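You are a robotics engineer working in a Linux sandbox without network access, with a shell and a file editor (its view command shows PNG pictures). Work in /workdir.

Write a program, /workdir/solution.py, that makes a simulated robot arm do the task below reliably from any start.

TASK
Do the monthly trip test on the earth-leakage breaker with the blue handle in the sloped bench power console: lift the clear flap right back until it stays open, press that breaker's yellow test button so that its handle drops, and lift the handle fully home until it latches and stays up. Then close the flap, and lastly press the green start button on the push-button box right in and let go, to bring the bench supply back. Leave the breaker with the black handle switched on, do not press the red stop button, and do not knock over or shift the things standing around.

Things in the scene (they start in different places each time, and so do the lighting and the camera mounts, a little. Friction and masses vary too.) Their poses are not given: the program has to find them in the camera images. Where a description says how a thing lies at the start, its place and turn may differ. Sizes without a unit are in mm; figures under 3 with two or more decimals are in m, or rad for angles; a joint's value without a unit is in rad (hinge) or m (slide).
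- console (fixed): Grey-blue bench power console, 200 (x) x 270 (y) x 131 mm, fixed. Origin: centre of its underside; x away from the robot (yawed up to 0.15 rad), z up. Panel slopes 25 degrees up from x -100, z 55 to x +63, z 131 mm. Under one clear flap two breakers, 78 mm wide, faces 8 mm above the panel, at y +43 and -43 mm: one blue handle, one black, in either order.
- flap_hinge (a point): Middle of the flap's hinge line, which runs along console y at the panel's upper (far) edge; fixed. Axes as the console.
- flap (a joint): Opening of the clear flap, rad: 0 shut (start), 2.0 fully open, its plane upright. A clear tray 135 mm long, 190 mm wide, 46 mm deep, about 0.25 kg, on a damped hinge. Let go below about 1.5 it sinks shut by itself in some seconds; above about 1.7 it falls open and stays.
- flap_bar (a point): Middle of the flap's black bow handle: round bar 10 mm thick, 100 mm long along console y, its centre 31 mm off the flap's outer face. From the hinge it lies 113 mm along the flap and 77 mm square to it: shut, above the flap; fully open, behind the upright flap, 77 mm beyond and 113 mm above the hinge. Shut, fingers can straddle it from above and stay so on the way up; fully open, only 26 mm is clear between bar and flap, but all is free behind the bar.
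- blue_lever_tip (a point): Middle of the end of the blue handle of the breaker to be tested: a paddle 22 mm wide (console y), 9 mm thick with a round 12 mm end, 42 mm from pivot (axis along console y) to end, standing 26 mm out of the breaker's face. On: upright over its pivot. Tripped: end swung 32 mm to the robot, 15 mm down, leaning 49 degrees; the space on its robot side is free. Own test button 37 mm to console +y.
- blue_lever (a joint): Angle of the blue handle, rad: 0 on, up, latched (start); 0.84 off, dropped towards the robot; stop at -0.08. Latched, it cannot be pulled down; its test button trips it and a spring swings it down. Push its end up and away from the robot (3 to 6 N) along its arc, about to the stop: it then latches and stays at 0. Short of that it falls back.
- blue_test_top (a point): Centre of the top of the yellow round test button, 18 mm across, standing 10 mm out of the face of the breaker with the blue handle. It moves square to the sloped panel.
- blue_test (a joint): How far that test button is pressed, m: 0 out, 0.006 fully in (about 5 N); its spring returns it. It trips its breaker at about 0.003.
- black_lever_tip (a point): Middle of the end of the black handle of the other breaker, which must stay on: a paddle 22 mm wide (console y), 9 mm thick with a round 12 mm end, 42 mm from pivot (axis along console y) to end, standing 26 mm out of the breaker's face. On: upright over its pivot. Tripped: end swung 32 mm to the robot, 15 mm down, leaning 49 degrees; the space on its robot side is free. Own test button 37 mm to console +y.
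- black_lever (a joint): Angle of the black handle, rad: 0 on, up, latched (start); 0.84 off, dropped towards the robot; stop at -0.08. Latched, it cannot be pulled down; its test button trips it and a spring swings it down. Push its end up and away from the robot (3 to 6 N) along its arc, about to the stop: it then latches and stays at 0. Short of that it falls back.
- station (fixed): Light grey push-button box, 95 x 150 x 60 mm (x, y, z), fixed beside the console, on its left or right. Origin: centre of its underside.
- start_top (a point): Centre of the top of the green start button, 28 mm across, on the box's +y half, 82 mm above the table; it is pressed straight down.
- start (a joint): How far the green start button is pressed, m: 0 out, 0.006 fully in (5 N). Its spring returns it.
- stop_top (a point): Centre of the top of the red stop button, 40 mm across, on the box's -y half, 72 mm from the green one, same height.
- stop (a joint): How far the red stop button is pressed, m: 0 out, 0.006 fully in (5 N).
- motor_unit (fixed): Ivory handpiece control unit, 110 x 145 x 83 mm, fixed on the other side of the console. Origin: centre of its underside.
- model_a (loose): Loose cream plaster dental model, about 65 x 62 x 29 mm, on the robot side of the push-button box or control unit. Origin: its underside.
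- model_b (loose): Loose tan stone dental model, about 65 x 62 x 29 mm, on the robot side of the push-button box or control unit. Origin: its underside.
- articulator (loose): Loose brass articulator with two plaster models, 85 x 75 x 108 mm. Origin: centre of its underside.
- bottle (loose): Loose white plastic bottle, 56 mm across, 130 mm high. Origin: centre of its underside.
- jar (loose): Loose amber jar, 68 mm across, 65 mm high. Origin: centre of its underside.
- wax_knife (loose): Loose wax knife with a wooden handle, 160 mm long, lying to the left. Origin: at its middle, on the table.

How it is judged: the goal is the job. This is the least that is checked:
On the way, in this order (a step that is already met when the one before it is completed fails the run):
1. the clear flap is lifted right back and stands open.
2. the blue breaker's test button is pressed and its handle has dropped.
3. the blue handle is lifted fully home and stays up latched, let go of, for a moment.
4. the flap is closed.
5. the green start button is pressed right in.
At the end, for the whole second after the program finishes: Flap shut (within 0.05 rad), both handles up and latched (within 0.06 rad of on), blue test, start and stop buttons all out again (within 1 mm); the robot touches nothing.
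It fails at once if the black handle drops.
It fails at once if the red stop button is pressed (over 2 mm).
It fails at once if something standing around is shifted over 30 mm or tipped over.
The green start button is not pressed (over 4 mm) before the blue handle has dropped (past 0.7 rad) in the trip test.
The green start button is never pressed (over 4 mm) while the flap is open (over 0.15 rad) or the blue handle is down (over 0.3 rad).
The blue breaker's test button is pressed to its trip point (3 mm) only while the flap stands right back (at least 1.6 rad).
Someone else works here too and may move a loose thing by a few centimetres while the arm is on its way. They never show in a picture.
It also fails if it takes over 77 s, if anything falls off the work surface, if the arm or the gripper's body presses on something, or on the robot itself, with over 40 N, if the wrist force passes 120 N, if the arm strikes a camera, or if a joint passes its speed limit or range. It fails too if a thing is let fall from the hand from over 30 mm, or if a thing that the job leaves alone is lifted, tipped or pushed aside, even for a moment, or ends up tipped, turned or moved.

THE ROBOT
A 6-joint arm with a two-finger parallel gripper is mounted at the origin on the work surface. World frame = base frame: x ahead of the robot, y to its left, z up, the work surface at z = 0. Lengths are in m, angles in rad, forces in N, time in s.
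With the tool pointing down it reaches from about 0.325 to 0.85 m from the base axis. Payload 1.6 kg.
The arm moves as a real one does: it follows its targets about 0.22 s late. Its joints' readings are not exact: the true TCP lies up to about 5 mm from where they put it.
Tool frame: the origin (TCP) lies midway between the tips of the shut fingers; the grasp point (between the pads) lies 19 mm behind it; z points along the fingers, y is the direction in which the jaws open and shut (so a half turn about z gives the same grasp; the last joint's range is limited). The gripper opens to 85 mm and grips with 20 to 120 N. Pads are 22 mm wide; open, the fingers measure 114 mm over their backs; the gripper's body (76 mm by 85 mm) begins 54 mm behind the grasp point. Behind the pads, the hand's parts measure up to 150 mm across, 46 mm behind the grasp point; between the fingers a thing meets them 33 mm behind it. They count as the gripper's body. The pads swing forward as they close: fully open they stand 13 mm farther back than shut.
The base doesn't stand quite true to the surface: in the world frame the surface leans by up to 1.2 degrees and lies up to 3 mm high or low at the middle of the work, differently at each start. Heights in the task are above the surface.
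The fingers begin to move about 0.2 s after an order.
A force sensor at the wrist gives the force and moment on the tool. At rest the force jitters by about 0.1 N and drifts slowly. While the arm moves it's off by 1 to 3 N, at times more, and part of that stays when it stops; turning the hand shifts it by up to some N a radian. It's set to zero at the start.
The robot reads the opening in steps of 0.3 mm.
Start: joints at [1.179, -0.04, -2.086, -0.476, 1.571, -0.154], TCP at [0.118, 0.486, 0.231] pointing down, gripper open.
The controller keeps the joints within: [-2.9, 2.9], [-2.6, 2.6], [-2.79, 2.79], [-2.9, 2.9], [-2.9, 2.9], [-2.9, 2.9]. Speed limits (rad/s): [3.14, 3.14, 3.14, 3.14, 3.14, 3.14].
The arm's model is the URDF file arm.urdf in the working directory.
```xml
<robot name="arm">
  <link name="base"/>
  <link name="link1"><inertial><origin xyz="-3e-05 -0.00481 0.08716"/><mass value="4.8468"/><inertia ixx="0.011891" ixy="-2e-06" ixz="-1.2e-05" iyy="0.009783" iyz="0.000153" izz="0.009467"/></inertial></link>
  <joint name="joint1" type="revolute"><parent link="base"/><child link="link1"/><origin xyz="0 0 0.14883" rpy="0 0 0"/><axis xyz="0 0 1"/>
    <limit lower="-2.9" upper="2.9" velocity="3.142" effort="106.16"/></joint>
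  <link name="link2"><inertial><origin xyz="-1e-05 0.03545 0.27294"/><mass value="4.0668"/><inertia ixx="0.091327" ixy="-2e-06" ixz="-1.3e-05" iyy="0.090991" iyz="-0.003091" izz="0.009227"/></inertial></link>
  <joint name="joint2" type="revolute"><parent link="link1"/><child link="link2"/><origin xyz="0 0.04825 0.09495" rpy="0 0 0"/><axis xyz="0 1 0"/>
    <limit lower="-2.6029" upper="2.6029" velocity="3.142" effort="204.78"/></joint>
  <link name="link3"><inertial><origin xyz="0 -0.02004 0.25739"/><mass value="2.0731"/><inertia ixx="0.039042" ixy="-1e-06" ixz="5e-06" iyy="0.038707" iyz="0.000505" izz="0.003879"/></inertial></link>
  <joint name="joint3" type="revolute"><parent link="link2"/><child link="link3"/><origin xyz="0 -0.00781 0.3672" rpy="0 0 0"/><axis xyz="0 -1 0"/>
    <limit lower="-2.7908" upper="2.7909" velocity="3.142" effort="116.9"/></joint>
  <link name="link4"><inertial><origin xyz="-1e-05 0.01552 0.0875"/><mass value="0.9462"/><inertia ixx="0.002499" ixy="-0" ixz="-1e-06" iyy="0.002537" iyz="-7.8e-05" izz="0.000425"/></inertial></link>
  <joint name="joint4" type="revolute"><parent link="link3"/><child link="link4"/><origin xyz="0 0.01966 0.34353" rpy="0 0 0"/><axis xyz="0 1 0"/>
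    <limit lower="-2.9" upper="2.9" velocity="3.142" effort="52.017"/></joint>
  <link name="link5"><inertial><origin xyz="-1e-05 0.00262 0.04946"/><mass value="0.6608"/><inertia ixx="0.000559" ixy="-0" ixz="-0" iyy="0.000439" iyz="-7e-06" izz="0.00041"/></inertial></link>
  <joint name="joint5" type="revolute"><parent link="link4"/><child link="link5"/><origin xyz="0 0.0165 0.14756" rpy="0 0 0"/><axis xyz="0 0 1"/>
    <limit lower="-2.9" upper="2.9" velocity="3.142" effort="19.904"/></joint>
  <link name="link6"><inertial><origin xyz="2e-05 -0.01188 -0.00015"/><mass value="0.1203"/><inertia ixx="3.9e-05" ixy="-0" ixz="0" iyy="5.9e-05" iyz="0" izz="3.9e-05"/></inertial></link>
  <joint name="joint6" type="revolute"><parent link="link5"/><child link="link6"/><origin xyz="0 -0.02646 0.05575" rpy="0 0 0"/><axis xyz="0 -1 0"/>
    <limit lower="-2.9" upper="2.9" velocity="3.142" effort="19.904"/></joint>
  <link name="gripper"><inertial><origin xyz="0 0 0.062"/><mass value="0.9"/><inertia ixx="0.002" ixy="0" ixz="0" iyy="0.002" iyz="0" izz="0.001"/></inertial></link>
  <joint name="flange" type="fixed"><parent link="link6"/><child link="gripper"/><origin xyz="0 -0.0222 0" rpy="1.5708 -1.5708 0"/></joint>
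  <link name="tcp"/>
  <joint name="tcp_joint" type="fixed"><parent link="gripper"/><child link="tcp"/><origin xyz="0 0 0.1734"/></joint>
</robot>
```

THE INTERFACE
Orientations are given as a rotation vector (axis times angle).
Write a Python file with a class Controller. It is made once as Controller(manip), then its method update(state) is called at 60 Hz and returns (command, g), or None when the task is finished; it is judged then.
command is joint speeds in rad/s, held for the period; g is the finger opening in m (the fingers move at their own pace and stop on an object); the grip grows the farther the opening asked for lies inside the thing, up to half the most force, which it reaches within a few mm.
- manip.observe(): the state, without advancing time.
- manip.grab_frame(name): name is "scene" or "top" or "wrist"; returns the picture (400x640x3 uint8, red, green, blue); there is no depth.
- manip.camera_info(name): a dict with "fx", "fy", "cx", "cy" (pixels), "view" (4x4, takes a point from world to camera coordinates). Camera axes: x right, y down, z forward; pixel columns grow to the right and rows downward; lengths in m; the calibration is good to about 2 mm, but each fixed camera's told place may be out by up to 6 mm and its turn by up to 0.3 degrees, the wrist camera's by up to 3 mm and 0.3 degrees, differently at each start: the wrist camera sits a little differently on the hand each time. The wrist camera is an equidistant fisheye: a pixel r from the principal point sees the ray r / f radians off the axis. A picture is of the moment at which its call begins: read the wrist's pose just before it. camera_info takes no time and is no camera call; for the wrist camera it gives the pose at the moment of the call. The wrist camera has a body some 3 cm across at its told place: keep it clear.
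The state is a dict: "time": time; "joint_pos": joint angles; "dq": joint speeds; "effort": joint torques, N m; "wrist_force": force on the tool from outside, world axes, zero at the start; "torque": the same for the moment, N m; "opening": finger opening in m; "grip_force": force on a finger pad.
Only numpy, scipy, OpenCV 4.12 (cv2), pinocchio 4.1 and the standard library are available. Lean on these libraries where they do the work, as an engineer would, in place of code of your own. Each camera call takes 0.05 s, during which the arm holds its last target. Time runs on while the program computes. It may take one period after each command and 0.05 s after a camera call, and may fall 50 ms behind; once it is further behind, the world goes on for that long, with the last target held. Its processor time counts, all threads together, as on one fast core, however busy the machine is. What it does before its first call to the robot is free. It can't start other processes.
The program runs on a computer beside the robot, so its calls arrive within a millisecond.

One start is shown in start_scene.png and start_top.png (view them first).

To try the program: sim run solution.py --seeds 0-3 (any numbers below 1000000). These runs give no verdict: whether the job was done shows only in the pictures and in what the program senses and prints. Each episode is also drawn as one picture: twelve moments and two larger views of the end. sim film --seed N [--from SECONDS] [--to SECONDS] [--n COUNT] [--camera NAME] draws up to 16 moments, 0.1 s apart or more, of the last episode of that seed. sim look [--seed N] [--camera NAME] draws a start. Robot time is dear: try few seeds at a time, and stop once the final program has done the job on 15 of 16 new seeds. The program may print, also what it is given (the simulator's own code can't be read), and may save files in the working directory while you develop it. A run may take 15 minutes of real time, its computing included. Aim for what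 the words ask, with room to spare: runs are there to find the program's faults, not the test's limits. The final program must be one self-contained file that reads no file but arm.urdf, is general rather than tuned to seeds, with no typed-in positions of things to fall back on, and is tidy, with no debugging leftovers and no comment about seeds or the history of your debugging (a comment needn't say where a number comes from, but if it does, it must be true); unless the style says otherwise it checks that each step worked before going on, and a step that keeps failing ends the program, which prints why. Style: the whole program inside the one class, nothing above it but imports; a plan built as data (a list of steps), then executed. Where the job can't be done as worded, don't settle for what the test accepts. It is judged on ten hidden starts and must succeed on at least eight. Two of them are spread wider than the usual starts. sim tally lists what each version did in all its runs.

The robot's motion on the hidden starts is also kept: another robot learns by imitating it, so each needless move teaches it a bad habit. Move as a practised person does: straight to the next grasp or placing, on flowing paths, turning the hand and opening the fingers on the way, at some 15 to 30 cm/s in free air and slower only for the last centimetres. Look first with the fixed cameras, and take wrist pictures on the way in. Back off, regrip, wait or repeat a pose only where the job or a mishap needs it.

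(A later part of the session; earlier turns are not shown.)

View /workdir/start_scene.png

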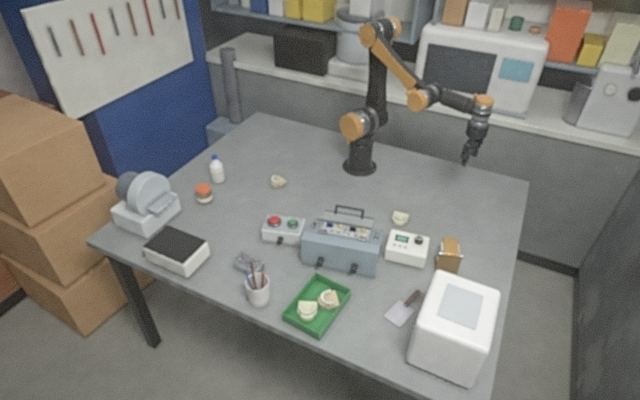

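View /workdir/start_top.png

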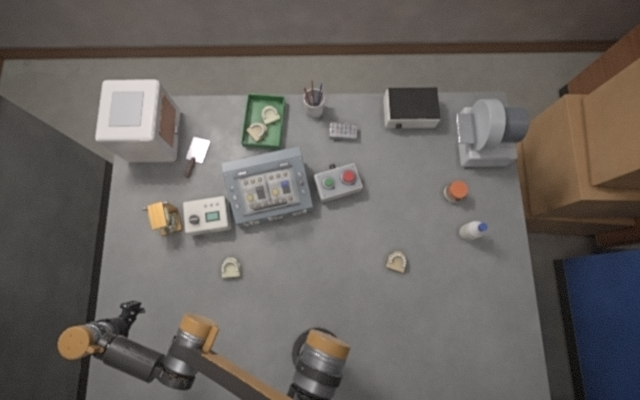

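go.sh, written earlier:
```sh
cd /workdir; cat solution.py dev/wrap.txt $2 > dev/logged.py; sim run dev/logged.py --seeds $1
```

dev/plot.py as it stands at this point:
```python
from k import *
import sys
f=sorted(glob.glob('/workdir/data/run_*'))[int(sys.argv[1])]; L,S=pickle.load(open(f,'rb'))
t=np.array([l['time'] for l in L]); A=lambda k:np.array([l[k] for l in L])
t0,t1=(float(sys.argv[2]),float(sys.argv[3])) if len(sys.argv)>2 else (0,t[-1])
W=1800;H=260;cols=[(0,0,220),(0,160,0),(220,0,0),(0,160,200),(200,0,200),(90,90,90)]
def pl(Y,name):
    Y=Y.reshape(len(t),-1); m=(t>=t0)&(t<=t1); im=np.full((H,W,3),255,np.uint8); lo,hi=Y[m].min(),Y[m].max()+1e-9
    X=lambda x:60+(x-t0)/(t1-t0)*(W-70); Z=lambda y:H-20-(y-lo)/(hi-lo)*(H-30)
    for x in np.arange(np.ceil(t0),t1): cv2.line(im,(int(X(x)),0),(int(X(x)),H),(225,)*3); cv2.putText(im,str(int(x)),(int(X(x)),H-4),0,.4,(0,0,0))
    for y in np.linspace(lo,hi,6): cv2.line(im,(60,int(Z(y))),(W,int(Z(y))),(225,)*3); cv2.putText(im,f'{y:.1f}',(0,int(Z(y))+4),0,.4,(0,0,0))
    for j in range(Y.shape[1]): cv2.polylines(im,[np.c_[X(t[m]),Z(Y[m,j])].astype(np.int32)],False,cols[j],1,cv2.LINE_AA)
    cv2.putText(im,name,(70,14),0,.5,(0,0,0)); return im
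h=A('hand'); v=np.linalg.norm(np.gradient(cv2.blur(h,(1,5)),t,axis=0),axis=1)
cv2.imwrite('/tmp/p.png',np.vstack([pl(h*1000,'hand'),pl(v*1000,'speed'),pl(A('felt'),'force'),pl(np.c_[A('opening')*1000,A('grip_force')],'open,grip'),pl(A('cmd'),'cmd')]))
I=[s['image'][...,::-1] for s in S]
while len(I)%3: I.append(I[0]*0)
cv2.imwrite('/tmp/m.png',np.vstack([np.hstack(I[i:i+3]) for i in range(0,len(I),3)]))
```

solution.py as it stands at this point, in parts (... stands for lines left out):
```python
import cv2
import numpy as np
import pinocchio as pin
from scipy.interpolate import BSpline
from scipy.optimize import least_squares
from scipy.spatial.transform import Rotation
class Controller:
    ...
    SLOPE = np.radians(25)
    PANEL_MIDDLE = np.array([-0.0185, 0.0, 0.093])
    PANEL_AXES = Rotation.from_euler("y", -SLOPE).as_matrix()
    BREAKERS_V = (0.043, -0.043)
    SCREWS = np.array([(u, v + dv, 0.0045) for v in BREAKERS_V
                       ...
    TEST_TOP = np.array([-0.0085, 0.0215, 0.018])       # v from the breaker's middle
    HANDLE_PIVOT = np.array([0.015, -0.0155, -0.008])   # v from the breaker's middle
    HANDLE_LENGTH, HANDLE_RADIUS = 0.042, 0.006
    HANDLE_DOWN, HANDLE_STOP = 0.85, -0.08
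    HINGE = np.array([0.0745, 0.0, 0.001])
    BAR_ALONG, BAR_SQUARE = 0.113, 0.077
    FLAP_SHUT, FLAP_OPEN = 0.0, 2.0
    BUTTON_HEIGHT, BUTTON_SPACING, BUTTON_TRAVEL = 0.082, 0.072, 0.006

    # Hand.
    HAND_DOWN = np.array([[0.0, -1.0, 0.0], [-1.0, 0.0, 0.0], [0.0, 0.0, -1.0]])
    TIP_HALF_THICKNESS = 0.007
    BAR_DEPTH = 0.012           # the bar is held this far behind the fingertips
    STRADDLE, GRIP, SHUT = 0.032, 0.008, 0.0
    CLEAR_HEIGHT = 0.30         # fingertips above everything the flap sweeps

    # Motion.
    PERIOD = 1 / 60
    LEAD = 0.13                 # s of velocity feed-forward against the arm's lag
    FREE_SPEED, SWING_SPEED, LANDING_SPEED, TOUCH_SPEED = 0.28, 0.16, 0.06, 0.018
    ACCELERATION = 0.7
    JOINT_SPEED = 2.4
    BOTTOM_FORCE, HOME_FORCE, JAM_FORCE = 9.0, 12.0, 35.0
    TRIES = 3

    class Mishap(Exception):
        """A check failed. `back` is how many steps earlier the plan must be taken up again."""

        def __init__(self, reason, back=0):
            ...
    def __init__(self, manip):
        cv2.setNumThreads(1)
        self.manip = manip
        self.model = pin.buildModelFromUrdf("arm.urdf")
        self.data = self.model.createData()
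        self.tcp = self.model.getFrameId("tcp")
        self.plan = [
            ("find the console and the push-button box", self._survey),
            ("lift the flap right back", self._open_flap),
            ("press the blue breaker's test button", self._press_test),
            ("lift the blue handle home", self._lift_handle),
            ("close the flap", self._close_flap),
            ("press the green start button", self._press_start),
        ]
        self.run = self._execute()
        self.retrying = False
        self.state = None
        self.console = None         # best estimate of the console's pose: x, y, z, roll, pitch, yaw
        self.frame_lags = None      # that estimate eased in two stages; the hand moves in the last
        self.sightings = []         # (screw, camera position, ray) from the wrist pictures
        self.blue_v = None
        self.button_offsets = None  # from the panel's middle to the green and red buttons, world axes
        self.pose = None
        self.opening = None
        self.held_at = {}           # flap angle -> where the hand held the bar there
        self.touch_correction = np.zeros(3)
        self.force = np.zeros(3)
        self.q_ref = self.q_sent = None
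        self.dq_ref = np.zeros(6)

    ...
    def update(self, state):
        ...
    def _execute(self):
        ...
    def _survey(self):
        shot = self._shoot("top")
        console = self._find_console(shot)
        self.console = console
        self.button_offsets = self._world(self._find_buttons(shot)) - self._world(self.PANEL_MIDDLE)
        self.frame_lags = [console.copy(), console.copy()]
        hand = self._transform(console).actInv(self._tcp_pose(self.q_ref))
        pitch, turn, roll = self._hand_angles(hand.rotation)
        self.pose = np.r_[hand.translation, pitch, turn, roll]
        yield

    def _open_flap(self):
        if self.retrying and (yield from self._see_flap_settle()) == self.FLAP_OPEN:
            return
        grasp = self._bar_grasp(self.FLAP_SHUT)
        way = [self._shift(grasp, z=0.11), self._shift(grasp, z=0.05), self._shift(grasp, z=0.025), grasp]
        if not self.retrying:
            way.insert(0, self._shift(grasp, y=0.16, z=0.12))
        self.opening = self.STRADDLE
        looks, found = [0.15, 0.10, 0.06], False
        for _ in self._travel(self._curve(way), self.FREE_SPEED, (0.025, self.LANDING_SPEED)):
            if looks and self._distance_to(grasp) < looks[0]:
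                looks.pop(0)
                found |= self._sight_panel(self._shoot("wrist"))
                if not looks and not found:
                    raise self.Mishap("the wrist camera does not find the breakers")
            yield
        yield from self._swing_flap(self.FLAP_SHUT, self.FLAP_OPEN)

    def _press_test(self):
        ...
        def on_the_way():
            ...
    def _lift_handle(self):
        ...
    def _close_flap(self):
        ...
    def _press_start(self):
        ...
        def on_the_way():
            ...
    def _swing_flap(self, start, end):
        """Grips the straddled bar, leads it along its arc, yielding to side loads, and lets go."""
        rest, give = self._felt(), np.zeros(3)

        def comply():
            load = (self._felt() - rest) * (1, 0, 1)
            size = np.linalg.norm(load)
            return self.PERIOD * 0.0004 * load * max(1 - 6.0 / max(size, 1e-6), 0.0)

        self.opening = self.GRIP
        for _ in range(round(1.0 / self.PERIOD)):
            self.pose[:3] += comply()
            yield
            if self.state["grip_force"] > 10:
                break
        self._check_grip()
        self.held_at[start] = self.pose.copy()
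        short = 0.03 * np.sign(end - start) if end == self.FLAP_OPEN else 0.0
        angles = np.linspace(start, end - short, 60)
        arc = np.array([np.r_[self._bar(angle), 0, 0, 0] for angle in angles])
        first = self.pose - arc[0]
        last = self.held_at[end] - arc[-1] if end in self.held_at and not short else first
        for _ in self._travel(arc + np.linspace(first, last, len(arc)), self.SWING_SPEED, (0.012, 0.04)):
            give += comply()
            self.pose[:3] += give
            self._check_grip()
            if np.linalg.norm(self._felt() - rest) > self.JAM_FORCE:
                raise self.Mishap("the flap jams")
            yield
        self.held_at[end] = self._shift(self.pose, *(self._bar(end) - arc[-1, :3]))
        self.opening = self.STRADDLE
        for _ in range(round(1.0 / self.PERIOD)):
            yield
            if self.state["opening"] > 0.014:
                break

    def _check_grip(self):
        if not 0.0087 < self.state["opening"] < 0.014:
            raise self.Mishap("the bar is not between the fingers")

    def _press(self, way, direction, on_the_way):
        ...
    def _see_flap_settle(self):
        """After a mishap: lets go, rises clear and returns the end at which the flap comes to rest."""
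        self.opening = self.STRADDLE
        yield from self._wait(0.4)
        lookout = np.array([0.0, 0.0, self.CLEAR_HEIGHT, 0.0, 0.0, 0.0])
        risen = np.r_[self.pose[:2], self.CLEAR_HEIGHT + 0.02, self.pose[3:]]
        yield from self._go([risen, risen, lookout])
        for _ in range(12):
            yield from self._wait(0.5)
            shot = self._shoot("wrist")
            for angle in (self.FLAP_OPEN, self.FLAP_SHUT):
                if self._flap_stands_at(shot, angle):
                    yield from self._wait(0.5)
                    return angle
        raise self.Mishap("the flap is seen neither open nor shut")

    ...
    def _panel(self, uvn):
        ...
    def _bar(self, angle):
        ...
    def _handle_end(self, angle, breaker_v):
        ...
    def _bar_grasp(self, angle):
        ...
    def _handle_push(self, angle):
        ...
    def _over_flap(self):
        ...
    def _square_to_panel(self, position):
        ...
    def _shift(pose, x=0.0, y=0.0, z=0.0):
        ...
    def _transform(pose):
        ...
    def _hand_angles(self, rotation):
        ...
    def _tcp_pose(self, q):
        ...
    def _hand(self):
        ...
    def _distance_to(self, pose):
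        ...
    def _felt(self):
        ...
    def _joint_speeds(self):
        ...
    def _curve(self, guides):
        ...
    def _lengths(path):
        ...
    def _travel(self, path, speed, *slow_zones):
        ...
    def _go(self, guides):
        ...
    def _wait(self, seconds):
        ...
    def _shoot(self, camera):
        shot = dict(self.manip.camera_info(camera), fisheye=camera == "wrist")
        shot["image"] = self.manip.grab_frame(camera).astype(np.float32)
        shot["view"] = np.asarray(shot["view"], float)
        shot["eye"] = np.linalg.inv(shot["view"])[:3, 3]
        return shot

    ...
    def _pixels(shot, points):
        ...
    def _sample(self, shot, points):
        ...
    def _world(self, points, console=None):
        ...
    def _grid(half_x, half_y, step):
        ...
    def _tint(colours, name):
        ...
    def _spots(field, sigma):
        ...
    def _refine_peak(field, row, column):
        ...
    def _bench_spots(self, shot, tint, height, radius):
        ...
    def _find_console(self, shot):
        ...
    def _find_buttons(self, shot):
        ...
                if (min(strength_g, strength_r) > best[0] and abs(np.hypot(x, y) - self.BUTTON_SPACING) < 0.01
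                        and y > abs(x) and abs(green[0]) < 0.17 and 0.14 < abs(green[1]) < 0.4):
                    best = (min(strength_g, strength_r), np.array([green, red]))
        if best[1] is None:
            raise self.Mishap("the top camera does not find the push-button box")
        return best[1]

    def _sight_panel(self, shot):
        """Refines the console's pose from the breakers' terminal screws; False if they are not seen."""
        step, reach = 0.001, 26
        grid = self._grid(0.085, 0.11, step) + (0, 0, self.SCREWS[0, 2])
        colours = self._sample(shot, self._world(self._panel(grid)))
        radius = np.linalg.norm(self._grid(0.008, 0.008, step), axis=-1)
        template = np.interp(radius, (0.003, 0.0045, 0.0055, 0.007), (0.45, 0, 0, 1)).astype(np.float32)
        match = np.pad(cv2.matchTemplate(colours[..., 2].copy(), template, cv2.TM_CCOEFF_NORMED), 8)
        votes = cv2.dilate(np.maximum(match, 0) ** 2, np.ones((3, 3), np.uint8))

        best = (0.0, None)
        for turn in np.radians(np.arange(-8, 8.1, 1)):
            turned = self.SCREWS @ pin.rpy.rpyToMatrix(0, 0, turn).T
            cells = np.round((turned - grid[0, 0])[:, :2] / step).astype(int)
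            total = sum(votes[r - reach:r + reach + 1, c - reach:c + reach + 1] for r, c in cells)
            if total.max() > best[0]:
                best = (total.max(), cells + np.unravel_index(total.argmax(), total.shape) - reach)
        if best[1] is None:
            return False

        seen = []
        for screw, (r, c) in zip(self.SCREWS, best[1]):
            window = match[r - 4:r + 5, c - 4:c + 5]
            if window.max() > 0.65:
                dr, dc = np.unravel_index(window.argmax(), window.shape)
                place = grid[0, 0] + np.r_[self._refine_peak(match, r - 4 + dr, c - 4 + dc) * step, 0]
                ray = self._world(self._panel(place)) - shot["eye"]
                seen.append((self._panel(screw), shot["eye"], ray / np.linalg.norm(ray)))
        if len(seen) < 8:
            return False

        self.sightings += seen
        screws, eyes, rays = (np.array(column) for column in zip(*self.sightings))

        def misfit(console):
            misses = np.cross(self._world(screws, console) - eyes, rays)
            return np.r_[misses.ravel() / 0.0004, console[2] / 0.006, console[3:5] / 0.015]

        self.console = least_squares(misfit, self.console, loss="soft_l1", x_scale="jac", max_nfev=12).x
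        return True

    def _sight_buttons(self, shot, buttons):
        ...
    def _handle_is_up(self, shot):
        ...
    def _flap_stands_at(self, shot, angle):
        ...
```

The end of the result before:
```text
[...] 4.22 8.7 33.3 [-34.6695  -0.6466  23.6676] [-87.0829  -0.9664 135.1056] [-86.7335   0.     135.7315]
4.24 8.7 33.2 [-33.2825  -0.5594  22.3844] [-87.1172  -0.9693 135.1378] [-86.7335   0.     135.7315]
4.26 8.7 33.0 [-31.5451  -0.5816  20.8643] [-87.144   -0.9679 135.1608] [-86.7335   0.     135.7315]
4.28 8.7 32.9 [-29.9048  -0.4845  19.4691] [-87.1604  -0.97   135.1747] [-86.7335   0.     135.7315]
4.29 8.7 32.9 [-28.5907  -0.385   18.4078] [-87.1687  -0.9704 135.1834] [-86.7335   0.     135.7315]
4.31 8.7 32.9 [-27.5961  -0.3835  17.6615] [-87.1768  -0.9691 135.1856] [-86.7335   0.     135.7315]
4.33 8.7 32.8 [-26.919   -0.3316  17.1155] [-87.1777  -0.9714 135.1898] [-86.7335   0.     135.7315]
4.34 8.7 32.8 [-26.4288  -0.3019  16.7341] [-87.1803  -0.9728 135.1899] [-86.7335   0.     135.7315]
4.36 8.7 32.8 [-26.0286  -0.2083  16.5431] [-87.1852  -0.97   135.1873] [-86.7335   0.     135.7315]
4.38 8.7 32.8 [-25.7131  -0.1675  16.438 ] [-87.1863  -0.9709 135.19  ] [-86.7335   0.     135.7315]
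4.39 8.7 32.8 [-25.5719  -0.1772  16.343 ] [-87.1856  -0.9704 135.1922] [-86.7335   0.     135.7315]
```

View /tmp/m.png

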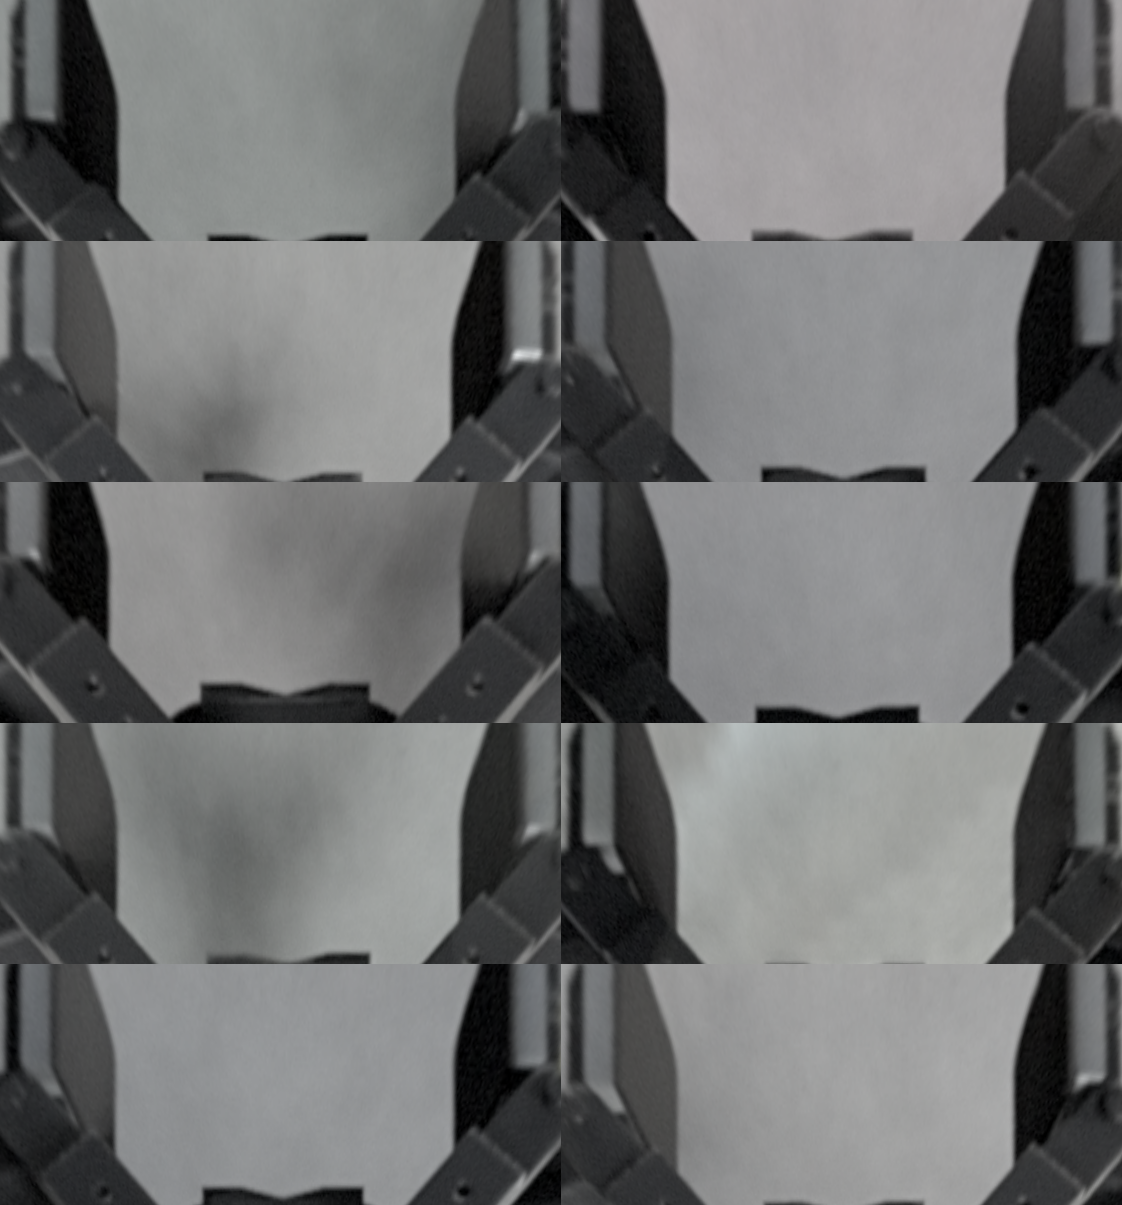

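```bash
cd /workdir; python - <<'E'
s=open('solution.py').read()
def R(a,b):
    global s
    assert s.count(a)==1,a
    s=s.replace(a,b)
R("""        self.blue_v = None
""","""        self.mount_error = 0.0      # of the wrist camera, along the jaws' travel
        self.blue_v = None
""")
R("""        self.frame_lags = [console.copy(), console.copy()]
""","""        self._sight_fingers(self._shoot("wrist"))
        self.frame_lags = [console.copy(), console.copy()]
""")
R("""        shot["view"] = np.asarray(shot["view"], float)
""","""        shot["view"] = np.array(shot["view"], float)
        if camera == "wrist":
            shot["view"][0, 3] += self.mount_error
""")
R("""    def _sight_panel(""",'''    def _sight_fingers(self, shot):
        """Measures how far off centre the wrist camera sees the gap between the open pads."""
        step = 0.00025
        depth, across, _ = np.moveaxis(self._grid(0.004, 0.06, step), -1, 0)
        far_edges = np.stack([np.full_like(depth, -0.011), across, depth - 0.026], axis=-1)
        hand = self._tcp_pose(self.q_ref)
        grey = self._sample(shot, far_edges @ hand.rotation.T + hand.translation).mean(axis=(0, 2))
        slope = np.gradient(cv2.GaussianBlur(grey[None], (0, 0), 1.5)[0])
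        edges = [across[0, np.argmax(-side * slope * (abs(across[0] - side * self.opening / 2) < 0.007))]
                 for side in (-1, 1)]
        self.mount_error += np.clip(np.mean(edges), -0.004, 0.004)

    def _sight_panel(''')
R("""        way = [self._shift(grasp, z=0.11), self._shift(grasp, z=0.05), self._shift(grasp, z=0.025), grasp]
        if not self.retrying:
            way.insert(0, self._shift(grasp, y=0.16, z=0.12))
        self.opening = self.STRADDLE
        looks, found = [0.15, 0.10, 0.06], False
""","""        way = [self._shift(grasp, z=0.145), self._shift(grasp, z=0.02), grasp]
        self.opening = self.STRADDLE
        looks, found = [0.12, 0.08], False
""")
R("len(seen) < 8","len(seen) < 7")
R("""0.0004 * load * max(1 - 6.0 / max(size, 1e-6), 0.0)""","""0.0003 * load * max(1 - 5.0 / max(size, 1e-6), 0.0)""")
R("""        self.opening = self.GRIP
        for _ in range(round(1.0 / self.PERIOD)):
            self.pose[:3] += comply()
            yield
            if self.state["grip_force"] > 10:
                break
""","""        centre = self.pose[0]
        self.opening = 0.013
        for _ in range(round(1.0 / self.PERIOD)):
            self.opening = max(self.opening - 0.02 * self.PERIOD, self.GRIP)
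            if self.state["opening"] > 0.014:
                self.pose[0] += 0.08 * (centre - self._hand()[0])
            self.pose[:3] += comply()
            yield
            if self.state["grip_force"] > 15:
                break
""")
R("""        if not 0.0087 < self.state["opening"] < 0.014:""","""        if self.state["grip_force"] < 3 or self.state["opening"] > 0.015:""")
R("0.032, 0.008, 0.0","0.032, 0.0083, 0.0")
R("9.0, 12.0, 35.0","9.0, 12.0, 45.0")
R("""        yield from self._go([risen, risen, lookout])""","""        yield from self._go([(self.pose + risen) / 2, risen, lookout])""")
open('solution.py','w').write(s)
s=open('dev/plot.py').read()
R("h=A('hand'); v=np.linalg.norm(np.gradient(cv2.blur(h,(1,5)),t,axis=0),axis=1)","h=A('hand'); v=np.linalg.norm(np.gradient(np.array([fk(q)[:3,3] for q in A('joint_pos')]),t,axis=0),axis=1)")
open('dev/plot.py','w').write(s)
E
sh dev/go.sh 1; cd dev; python plot.py -1
```

View /tmp/p.png

View /tmp/m.png

```text
seed 1: ran (23.07 s, 0.05 s of it while the program computed)
  peaks (forces smoothed over 0.04 s; joint_speed as a share of its limit): {'wrist_N': 37.6, 'joint_speed': 0.52}
  printed:
    0.2 s, done: find the console and the push-button box
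      panel True 10 [ 0.606   0.1409 -0.005  -0.0042  0.0301  0.0781]
      panel True 10 [ 0.606   0.1407 -0.0052 -0.0066  0.0325  0.0779]
    6.5 s, done: lift the flap right back
    9.7 s, done: press the blue breaker's test button
    12.2 s, done: lift the blue handle home
    17.7 s, done: close the flap
      button shift [ 1.9 -1.5 -0. ]
    21.8 s, done: press the green start button
      touch [ 0.8  0.  -1.6]
seed 1 drawn, picture: /workdir/pics/film_5_1.png
1 run
```

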